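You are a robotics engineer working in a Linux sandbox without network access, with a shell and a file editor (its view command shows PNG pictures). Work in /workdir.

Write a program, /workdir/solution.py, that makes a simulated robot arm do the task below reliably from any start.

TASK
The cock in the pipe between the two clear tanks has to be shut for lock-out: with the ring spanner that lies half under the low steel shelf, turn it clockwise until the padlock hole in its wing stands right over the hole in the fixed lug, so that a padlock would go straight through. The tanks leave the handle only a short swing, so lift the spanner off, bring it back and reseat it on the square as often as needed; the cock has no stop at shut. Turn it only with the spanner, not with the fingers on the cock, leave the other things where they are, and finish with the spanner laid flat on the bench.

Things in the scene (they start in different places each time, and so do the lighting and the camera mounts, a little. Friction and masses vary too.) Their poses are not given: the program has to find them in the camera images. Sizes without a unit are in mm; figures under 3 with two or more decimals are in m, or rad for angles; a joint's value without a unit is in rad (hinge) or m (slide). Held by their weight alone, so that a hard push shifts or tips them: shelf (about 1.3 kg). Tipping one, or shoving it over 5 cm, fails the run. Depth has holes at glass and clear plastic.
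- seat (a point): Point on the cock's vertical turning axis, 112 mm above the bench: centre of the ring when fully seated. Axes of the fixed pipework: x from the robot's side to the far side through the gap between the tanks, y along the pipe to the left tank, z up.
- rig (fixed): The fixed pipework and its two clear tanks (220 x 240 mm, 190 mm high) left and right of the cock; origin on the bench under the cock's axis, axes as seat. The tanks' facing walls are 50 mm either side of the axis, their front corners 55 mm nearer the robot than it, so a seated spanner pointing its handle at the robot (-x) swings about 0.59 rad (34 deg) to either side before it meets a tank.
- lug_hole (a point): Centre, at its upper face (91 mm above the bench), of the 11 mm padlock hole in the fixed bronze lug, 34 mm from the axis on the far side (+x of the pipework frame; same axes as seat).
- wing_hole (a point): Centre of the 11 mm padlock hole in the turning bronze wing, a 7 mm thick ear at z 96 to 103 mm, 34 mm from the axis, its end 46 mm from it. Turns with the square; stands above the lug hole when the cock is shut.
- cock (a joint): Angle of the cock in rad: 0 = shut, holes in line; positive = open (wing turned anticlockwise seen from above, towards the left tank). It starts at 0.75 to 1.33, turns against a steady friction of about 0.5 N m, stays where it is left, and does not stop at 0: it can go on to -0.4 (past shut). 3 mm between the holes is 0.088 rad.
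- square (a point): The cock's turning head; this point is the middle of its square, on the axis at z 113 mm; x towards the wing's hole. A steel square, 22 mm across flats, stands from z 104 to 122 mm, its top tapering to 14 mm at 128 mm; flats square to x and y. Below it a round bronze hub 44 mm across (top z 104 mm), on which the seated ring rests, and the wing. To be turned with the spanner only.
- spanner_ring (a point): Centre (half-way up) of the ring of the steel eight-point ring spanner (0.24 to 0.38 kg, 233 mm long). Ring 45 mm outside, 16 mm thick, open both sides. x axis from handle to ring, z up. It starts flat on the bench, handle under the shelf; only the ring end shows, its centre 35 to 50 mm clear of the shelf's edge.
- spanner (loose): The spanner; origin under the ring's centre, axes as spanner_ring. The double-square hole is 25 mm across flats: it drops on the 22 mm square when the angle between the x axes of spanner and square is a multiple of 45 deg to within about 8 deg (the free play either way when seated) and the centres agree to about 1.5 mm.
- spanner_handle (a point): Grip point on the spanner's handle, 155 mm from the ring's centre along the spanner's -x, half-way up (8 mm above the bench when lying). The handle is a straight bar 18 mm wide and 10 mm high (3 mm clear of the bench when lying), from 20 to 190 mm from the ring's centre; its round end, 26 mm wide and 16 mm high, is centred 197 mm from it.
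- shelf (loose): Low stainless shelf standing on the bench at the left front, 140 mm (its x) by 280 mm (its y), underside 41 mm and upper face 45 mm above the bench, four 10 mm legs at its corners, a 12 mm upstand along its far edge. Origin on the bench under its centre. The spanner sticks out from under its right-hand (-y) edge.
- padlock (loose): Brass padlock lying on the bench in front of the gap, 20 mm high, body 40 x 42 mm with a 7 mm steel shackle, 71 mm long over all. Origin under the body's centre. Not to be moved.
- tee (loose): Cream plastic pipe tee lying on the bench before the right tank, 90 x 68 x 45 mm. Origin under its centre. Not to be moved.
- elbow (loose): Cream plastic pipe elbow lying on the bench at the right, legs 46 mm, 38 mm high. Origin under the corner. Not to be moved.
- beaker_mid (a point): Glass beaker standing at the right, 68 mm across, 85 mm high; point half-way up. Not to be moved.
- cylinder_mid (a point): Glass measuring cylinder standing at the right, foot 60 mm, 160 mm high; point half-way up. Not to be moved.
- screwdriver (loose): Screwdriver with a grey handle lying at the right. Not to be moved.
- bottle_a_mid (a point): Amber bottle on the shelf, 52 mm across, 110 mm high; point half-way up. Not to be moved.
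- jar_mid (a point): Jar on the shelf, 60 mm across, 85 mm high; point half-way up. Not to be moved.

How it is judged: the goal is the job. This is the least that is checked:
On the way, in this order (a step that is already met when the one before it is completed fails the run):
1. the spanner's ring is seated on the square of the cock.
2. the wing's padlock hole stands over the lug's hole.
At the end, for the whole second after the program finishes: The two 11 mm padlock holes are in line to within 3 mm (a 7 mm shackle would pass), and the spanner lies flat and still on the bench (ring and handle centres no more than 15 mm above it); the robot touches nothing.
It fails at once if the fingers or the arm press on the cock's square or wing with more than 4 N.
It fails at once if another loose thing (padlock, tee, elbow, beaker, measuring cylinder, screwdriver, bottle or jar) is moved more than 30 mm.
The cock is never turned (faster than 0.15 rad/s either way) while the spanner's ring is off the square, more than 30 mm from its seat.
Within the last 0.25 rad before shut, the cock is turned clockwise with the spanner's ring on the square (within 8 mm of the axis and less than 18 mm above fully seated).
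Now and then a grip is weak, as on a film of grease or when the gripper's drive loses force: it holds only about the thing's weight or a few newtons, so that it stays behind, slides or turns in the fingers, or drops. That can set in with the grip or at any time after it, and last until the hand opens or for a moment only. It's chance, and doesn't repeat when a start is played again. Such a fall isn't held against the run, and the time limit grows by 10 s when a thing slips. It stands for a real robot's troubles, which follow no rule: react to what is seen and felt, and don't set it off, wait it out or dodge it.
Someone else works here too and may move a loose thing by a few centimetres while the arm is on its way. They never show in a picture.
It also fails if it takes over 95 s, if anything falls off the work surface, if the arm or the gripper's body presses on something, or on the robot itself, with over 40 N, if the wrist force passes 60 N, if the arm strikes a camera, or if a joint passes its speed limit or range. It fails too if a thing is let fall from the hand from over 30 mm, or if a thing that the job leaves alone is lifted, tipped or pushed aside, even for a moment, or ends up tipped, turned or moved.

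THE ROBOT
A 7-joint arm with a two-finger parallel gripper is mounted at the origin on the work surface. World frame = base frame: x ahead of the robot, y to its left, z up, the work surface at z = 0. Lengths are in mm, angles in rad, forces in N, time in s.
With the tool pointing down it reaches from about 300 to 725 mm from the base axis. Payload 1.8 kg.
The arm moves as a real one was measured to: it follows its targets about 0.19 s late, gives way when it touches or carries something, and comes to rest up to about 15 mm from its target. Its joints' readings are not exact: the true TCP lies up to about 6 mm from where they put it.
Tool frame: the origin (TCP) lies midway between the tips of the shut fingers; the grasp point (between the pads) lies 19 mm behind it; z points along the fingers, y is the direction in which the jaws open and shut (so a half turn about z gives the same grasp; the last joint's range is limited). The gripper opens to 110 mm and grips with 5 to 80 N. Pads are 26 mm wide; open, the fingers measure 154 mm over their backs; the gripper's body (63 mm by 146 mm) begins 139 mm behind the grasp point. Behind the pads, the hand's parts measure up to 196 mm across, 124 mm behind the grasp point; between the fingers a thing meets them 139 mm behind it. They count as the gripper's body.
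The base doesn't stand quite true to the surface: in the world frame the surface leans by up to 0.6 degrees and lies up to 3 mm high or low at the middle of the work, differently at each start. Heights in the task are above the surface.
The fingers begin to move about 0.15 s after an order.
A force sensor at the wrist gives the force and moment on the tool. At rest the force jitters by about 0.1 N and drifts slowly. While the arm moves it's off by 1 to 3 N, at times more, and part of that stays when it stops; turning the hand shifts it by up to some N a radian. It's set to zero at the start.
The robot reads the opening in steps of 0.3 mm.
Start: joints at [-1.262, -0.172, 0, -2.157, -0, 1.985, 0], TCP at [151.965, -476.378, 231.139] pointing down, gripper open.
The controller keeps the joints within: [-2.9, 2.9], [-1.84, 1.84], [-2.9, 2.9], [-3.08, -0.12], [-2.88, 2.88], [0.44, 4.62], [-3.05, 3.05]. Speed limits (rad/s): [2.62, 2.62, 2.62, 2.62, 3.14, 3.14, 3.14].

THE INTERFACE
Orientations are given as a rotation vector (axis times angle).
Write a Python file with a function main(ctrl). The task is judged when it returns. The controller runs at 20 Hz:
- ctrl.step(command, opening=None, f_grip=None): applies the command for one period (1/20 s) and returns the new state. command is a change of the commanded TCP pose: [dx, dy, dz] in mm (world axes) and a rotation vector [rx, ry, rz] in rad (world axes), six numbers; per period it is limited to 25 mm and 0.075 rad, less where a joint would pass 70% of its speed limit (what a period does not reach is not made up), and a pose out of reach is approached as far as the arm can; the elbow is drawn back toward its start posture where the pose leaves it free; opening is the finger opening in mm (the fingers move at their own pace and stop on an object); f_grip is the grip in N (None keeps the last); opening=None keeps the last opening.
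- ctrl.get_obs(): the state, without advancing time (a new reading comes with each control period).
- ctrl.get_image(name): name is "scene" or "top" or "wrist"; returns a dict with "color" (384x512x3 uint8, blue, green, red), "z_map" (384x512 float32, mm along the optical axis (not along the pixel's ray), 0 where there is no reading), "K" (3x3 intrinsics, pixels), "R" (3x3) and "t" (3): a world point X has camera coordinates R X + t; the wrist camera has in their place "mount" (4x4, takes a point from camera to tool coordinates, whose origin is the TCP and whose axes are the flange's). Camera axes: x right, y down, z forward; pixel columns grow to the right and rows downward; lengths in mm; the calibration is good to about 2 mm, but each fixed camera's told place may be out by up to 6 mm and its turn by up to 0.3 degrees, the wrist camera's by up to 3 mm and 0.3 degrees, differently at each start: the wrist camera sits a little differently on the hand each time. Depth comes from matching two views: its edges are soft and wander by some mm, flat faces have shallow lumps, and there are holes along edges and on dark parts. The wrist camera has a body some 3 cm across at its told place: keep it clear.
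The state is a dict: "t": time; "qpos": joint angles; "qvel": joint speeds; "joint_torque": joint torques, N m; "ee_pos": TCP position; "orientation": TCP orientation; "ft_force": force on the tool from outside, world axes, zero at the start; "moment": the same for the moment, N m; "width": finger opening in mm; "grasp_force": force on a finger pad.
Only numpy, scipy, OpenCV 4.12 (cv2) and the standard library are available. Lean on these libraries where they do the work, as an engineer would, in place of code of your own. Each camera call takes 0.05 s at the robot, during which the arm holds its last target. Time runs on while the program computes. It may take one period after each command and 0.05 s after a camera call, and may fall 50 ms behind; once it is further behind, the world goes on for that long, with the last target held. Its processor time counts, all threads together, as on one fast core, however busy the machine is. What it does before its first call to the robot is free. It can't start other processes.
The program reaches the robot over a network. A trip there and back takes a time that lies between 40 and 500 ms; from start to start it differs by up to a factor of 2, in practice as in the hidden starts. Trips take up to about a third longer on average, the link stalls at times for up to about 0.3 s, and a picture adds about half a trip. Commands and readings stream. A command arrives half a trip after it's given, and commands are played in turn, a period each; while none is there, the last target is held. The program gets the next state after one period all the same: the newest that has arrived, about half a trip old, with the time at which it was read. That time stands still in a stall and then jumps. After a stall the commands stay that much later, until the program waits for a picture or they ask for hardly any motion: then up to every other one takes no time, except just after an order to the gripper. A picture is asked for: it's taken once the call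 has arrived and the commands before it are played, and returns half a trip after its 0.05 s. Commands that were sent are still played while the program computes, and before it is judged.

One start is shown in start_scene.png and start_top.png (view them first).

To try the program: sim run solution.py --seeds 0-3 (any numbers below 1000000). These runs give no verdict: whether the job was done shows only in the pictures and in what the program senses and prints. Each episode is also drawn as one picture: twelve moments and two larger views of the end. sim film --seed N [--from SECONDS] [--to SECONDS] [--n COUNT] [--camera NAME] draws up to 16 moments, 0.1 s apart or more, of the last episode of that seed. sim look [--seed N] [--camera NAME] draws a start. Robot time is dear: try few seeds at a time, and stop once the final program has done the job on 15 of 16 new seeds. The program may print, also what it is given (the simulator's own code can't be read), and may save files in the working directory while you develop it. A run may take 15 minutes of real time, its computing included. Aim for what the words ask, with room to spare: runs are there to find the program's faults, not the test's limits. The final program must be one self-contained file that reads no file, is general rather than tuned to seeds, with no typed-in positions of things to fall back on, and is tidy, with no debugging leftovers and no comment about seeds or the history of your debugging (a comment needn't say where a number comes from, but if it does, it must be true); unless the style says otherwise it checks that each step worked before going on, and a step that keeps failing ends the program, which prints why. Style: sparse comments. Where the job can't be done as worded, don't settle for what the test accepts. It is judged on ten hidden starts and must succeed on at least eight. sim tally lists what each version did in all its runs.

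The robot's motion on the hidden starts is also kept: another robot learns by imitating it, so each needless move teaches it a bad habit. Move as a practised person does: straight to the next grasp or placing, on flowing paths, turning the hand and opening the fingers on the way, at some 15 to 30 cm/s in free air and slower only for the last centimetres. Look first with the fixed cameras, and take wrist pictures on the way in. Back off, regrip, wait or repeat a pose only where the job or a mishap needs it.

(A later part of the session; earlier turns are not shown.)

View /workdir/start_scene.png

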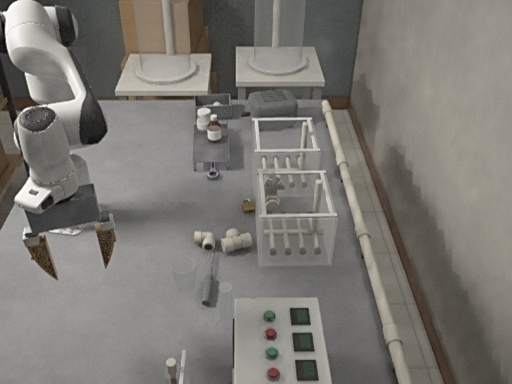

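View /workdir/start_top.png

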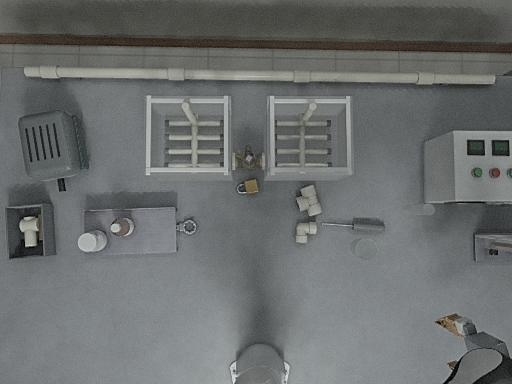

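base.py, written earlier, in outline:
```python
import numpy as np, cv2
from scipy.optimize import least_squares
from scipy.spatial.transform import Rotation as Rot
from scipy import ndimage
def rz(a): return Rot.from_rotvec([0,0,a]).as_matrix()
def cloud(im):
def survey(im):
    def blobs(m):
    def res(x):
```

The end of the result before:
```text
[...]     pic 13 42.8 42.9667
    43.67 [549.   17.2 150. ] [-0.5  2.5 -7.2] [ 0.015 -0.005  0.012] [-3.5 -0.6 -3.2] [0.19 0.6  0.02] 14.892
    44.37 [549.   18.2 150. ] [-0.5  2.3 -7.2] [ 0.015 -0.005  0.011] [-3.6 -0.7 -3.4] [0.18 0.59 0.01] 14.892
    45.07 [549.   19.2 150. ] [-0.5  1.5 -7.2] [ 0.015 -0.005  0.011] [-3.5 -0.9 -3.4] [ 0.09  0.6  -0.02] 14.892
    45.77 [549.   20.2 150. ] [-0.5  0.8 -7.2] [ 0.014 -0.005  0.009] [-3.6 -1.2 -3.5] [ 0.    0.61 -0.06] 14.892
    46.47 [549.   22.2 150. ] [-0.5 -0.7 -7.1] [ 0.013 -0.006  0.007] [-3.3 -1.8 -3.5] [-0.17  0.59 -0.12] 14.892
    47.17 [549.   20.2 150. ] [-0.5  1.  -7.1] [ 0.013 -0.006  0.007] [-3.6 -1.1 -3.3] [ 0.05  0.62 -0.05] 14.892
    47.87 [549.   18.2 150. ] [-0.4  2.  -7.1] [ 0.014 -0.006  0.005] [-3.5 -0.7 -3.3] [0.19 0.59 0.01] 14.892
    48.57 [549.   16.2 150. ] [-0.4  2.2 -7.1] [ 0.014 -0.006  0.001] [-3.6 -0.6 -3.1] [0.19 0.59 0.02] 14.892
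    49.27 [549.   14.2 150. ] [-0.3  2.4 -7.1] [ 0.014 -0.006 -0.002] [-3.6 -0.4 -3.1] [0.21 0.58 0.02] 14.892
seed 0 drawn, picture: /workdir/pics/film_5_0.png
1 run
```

```bash
cd /workdir; cat > v3.py <<'E'
import numpy as np,cv2,pickle,sys
L,I,X=pickle.load(open('d/p1.pk','rb'))
def two(im):
    z=im['z_map'];h=cv2.applyColorMap(np.clip((z-170)/200*255,0,255).astype('u1'),cv2.COLORMAP_TURBO);h[z==0]=0
    return np.hstack([im['color'],h])
for n,ids in(('a',(0,1,2,4,5,6,7,8)),('b',(9,10,11,12,13,13))):
    T=[two(I[i]) for i in ids];cv2.imwrite(n+'.png',np.vstack([np.hstack(T[i:i+2]) for i in range(0,len(T),2)]))
E
python3 v3.py
```

View /workdir/a.png

View /workdir/b.png

View /workdir/pics/film_5_0.png

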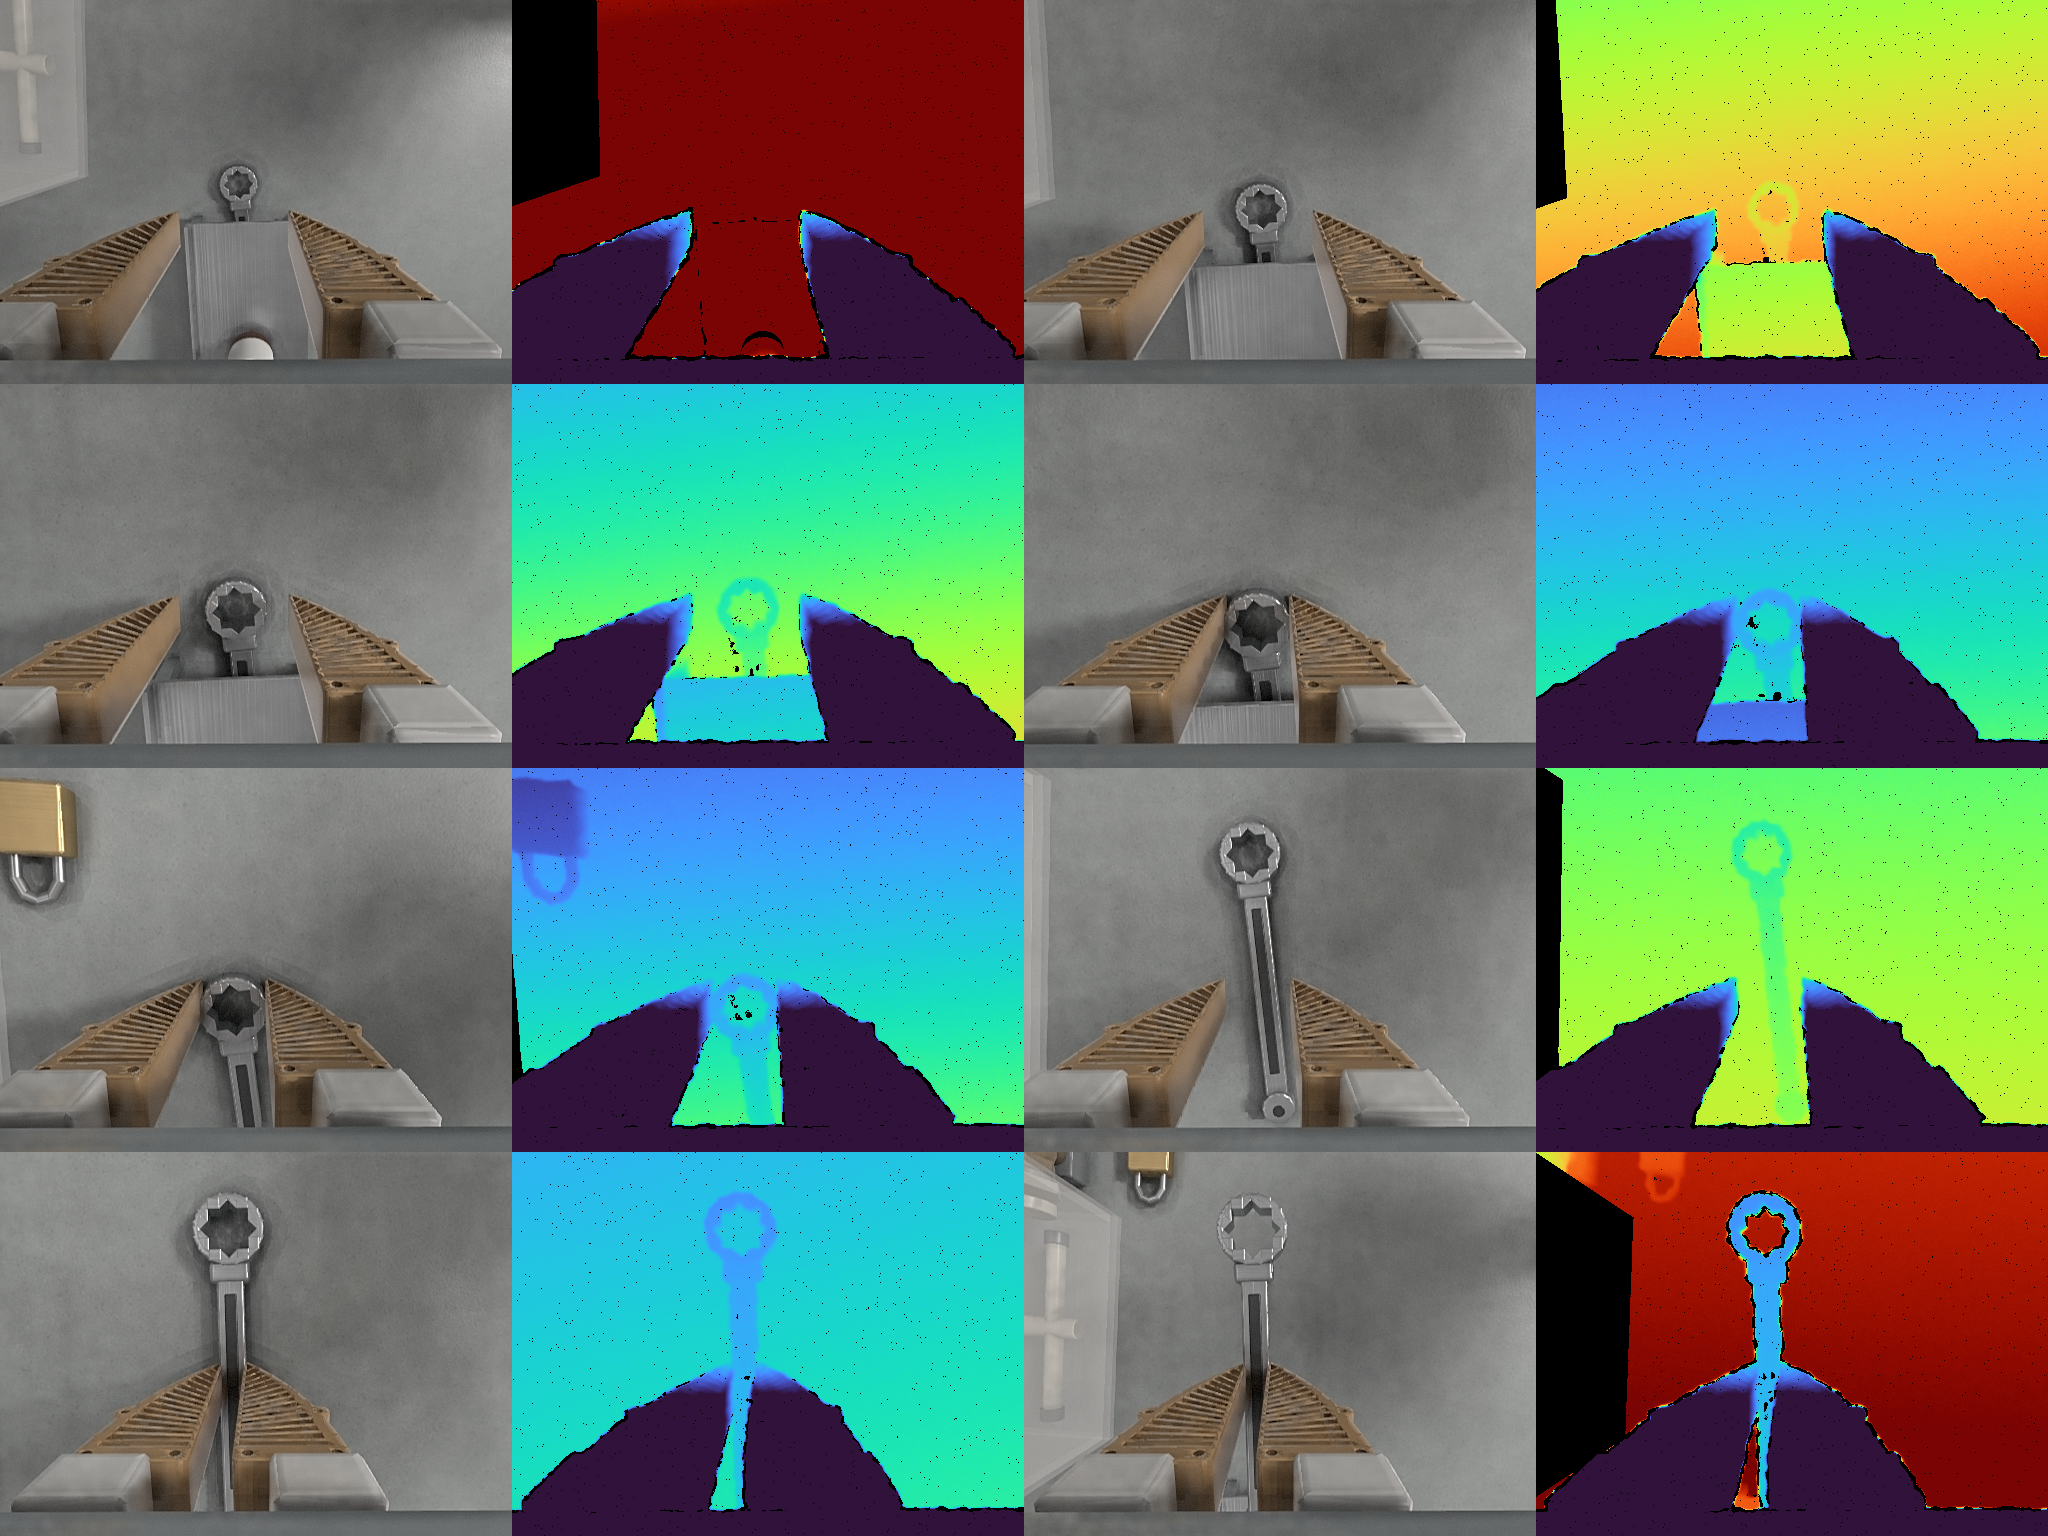

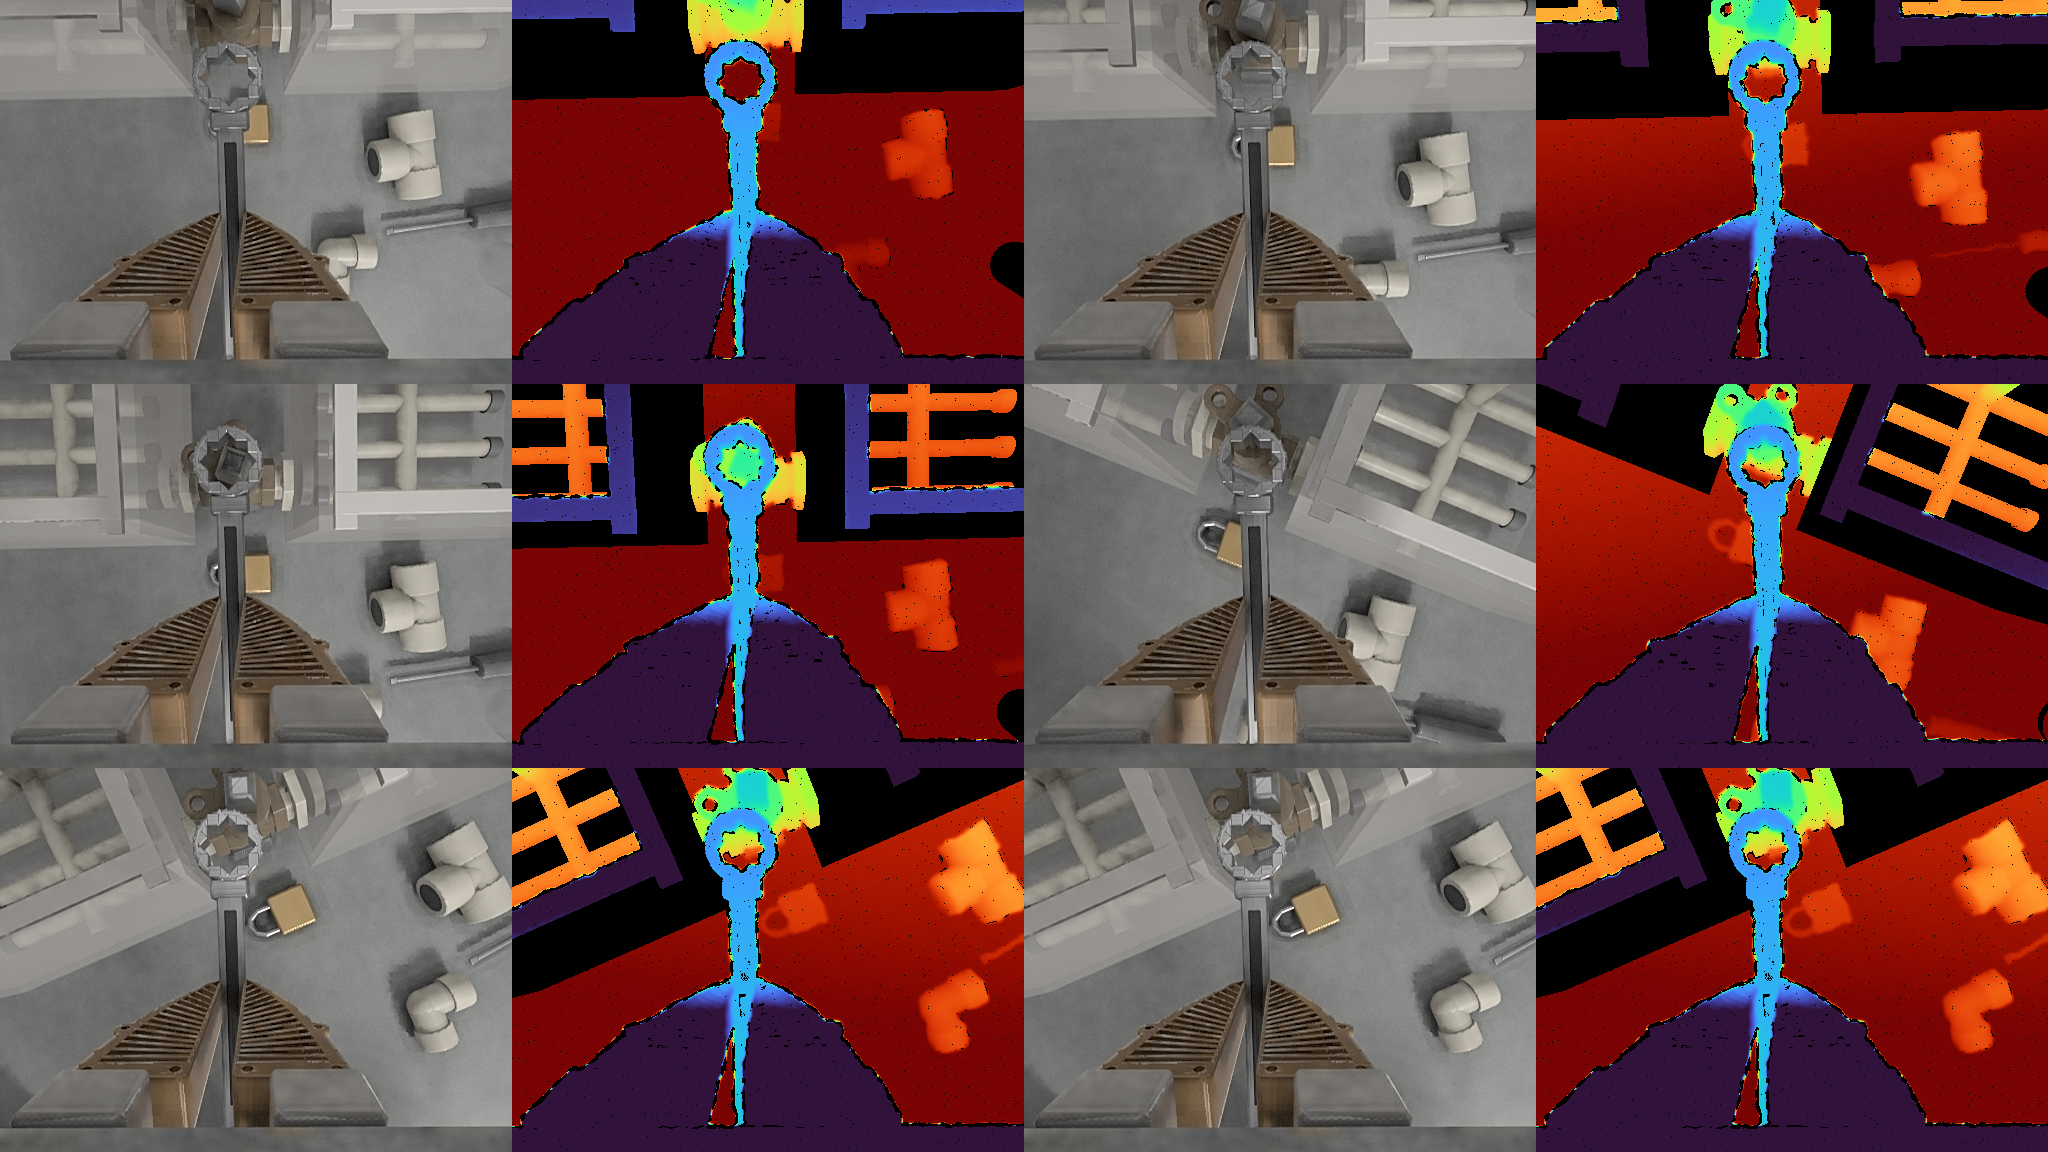

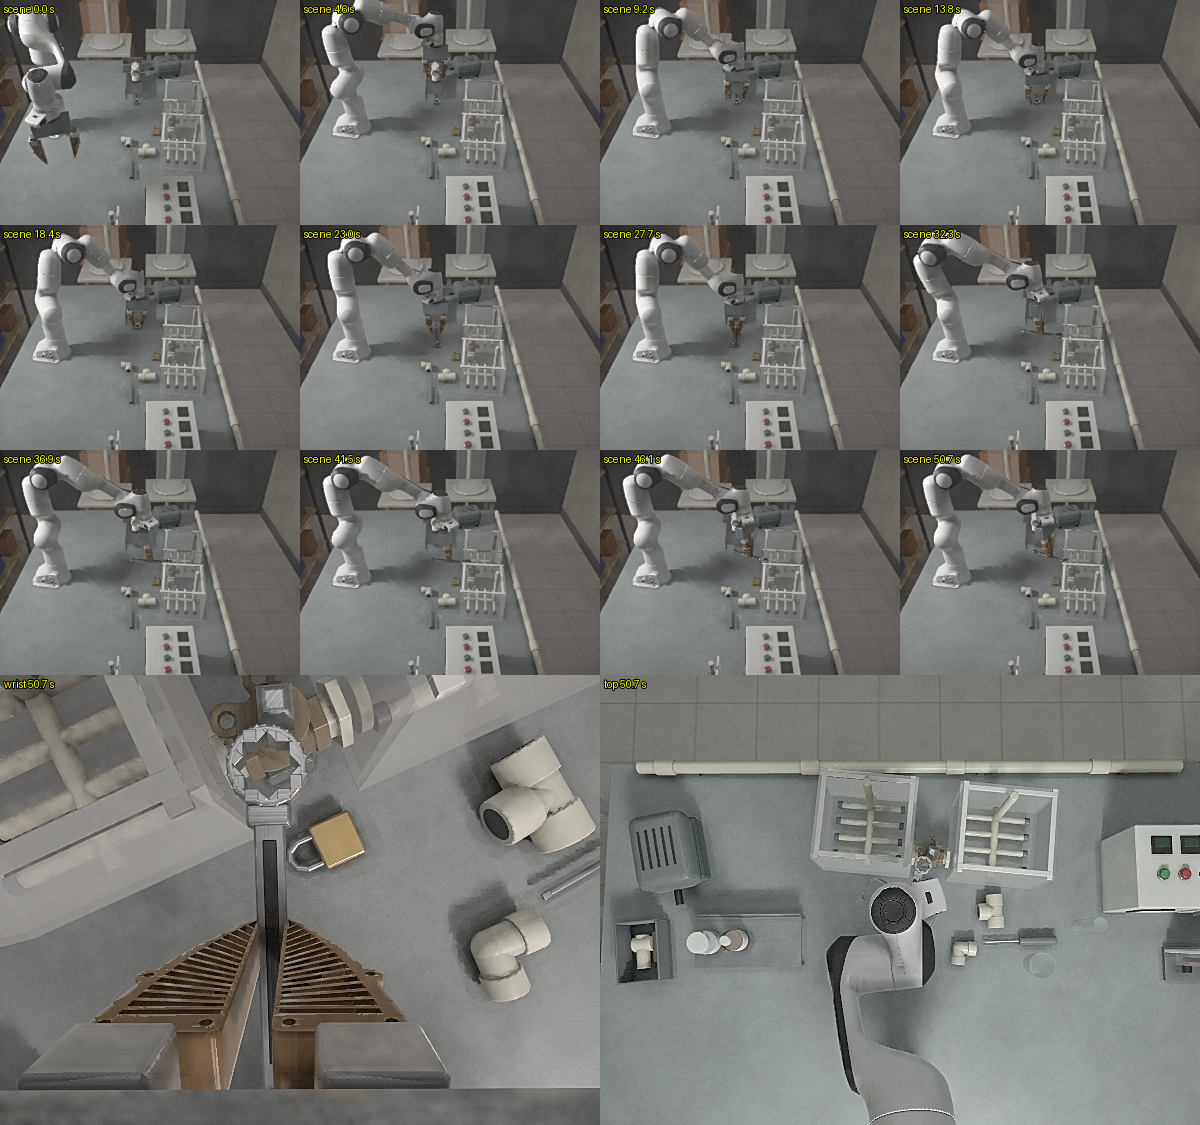

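```bash
cd /workdir; cat > v4.py <<'E'
from base import *
import pickle
L,I,(c,r,e,sy,ring)=pickle.load(open('d/p1.pk','rb'))
def wr(im):
    o=im['o'];T=np.eye(4);T[:3,:3]=Rot.from_rotvec(o['orientation']).as_matrix();T[:3,3]=o['ee_pos'];T=T@im['mount'];im['R']=T[:3,:3].T;im['t']=-im['R']@T[:3,3]
for i,im in enumerate(I):
    wr(im);P=cloud(im)[im['z_map']>0];b=P[abs(P[:,2]-5)<9]
    for _ in range(3):
        A=np.c_[b[:,:2]-im['o']['ee_pos'][:2],np.ones(len(b))];k=np.linalg.lstsq(A,b[:,2],rcond=None)[0];d=A@k-b[:,2];b=b[abs(d)<2.5*d.std()]
    print(i,k.round(4),d.std().round(2),im['o']['ee_pos'].round(1))
T=[]
for i in (10,11,12,13):
    im=I[i];P=cloud(im)[im['z_map']>0];col=im['color'][im['z_map']>0];P=(P-[*r[:2],5])@rz(r[2]);o=np.argsort(P[:,2]);P=P[o]
    C=cv2.applyColorMap(np.clip((P[:,2]-70)/90*255,0,255).astype('u1'),cv2.COLORMAP_TURBO)[:,0]
    img=np.zeros((900,500,3),'u1')
    for p,k in zip(P,C):
        cv2.circle(img,(int(250-3*p[1]),int(180-3*p[0])),1,k.tolist(),-1)
        if abs(p[1])<70 and p[2]>60: cv2.circle(img,(int(400+2*p[0]),int(1000-2*p[2])),0,k.tolist(),-1)
    for s in(-1,1):cv2.rectangle(img,(250+s*150,345),(250+s*300,0),(255,255,255))
    cv2.drawMarker(img,(250,180),(255,255,255));T.append(img)
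cv2.imwrite('a.png',np.hstack(T))
t=np.array([l[2]['t'] for l in L]);pc=np.array([l[0] for l in L]);pa=np.array([l[2]['ee_pos'] for l in L]);F=np.array([l[2]['ft_force'] for l in L])
img=np.full((900,2000,3),255,'u1')
E=pa[6:]-pc[:-6]
for j,k in enumerate([(0,0,255),(0,160,0),(255,0,0)]):
    cv2.polylines(img,[np.c_[t[6:]*40,250-E[:,j]*12].astype('i4')],0,k);cv2.polylines(img,[np.c_[t*40,700-F[:,j]*20].astype('i4')],0,k)
for y in(130,250,370,600,700,800):cv2.line(img,(0,y),(2000,y),(200,200,200))
for x in range(0,50,5):cv2.putText(img,str(x),(x*40,20),0,.5,0)
cv2.imwrite('b.png',img)
cv2.imwrite('c.png',np.hstack([cv2.resize(I[i]['color'][:130,165:315],None,fx=4,fy=4,interpolation=cv2.INTER_CUBIC) for i in(10,11,12)]))
E
python3 v4.py
```

View /workdir/a.png

View /workdir/b.png

View /workdir/c.png

```text
0 [1.2500e-02 5.0000e-03 6.2856e+00] 0.81 [462.  249.7 190.6]
1 [1.3000e-02 5.2000e-03 6.0517e+00] 0.7 [465.1 250.5  79. ]
2 [1.2700e-02 5.7000e-03 6.0405e+00] 0.67 [465.6 250.4  31.6]
3 [0.0119 0.0065 5.9224] 0.66 [468.1 248.7   4.8]
4 [0.012  0.0062 6.0097] 0.65 [469.9 248.8   5.4]
5 [1.0500e-02 3.1000e-03 4.8131e+00] 0.65 [471.6  57.7   4.2]
6 [1.0900e-02 5.1000e-03 5.4072e+00] 0.68 [466.9 165.   44.5]
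7 [0.0104 0.0057 5.1999] 0.65 [463.8 161.4   6. ]
8 [1.1500e-02 3.5000e-03 5.6552e+00] 0.75 [472.8 158.6 141.4]
9 [ 6.600e-03 -1.400e-03  5.083e+00] 0.78 [499.4 -37.1 164.3]
10 [ 6.4000e-03 -1.4000e-03  4.8901e+00] 0.77 [523.1 -39.  145.2]
11 [ 6.3000e-03 -1.7000e-03  4.9474e+00] 0.79 [565.9 -43.3 154.2]
12 [ 4.7000e-03 -3.4000e-03  4.4394e+00] 0.77 [545.  -97.1 141.6]
13 [8.2000e-03 6.0000e-04 5.2331e+00] 0.77 [548.4  18.6 142.7]
```

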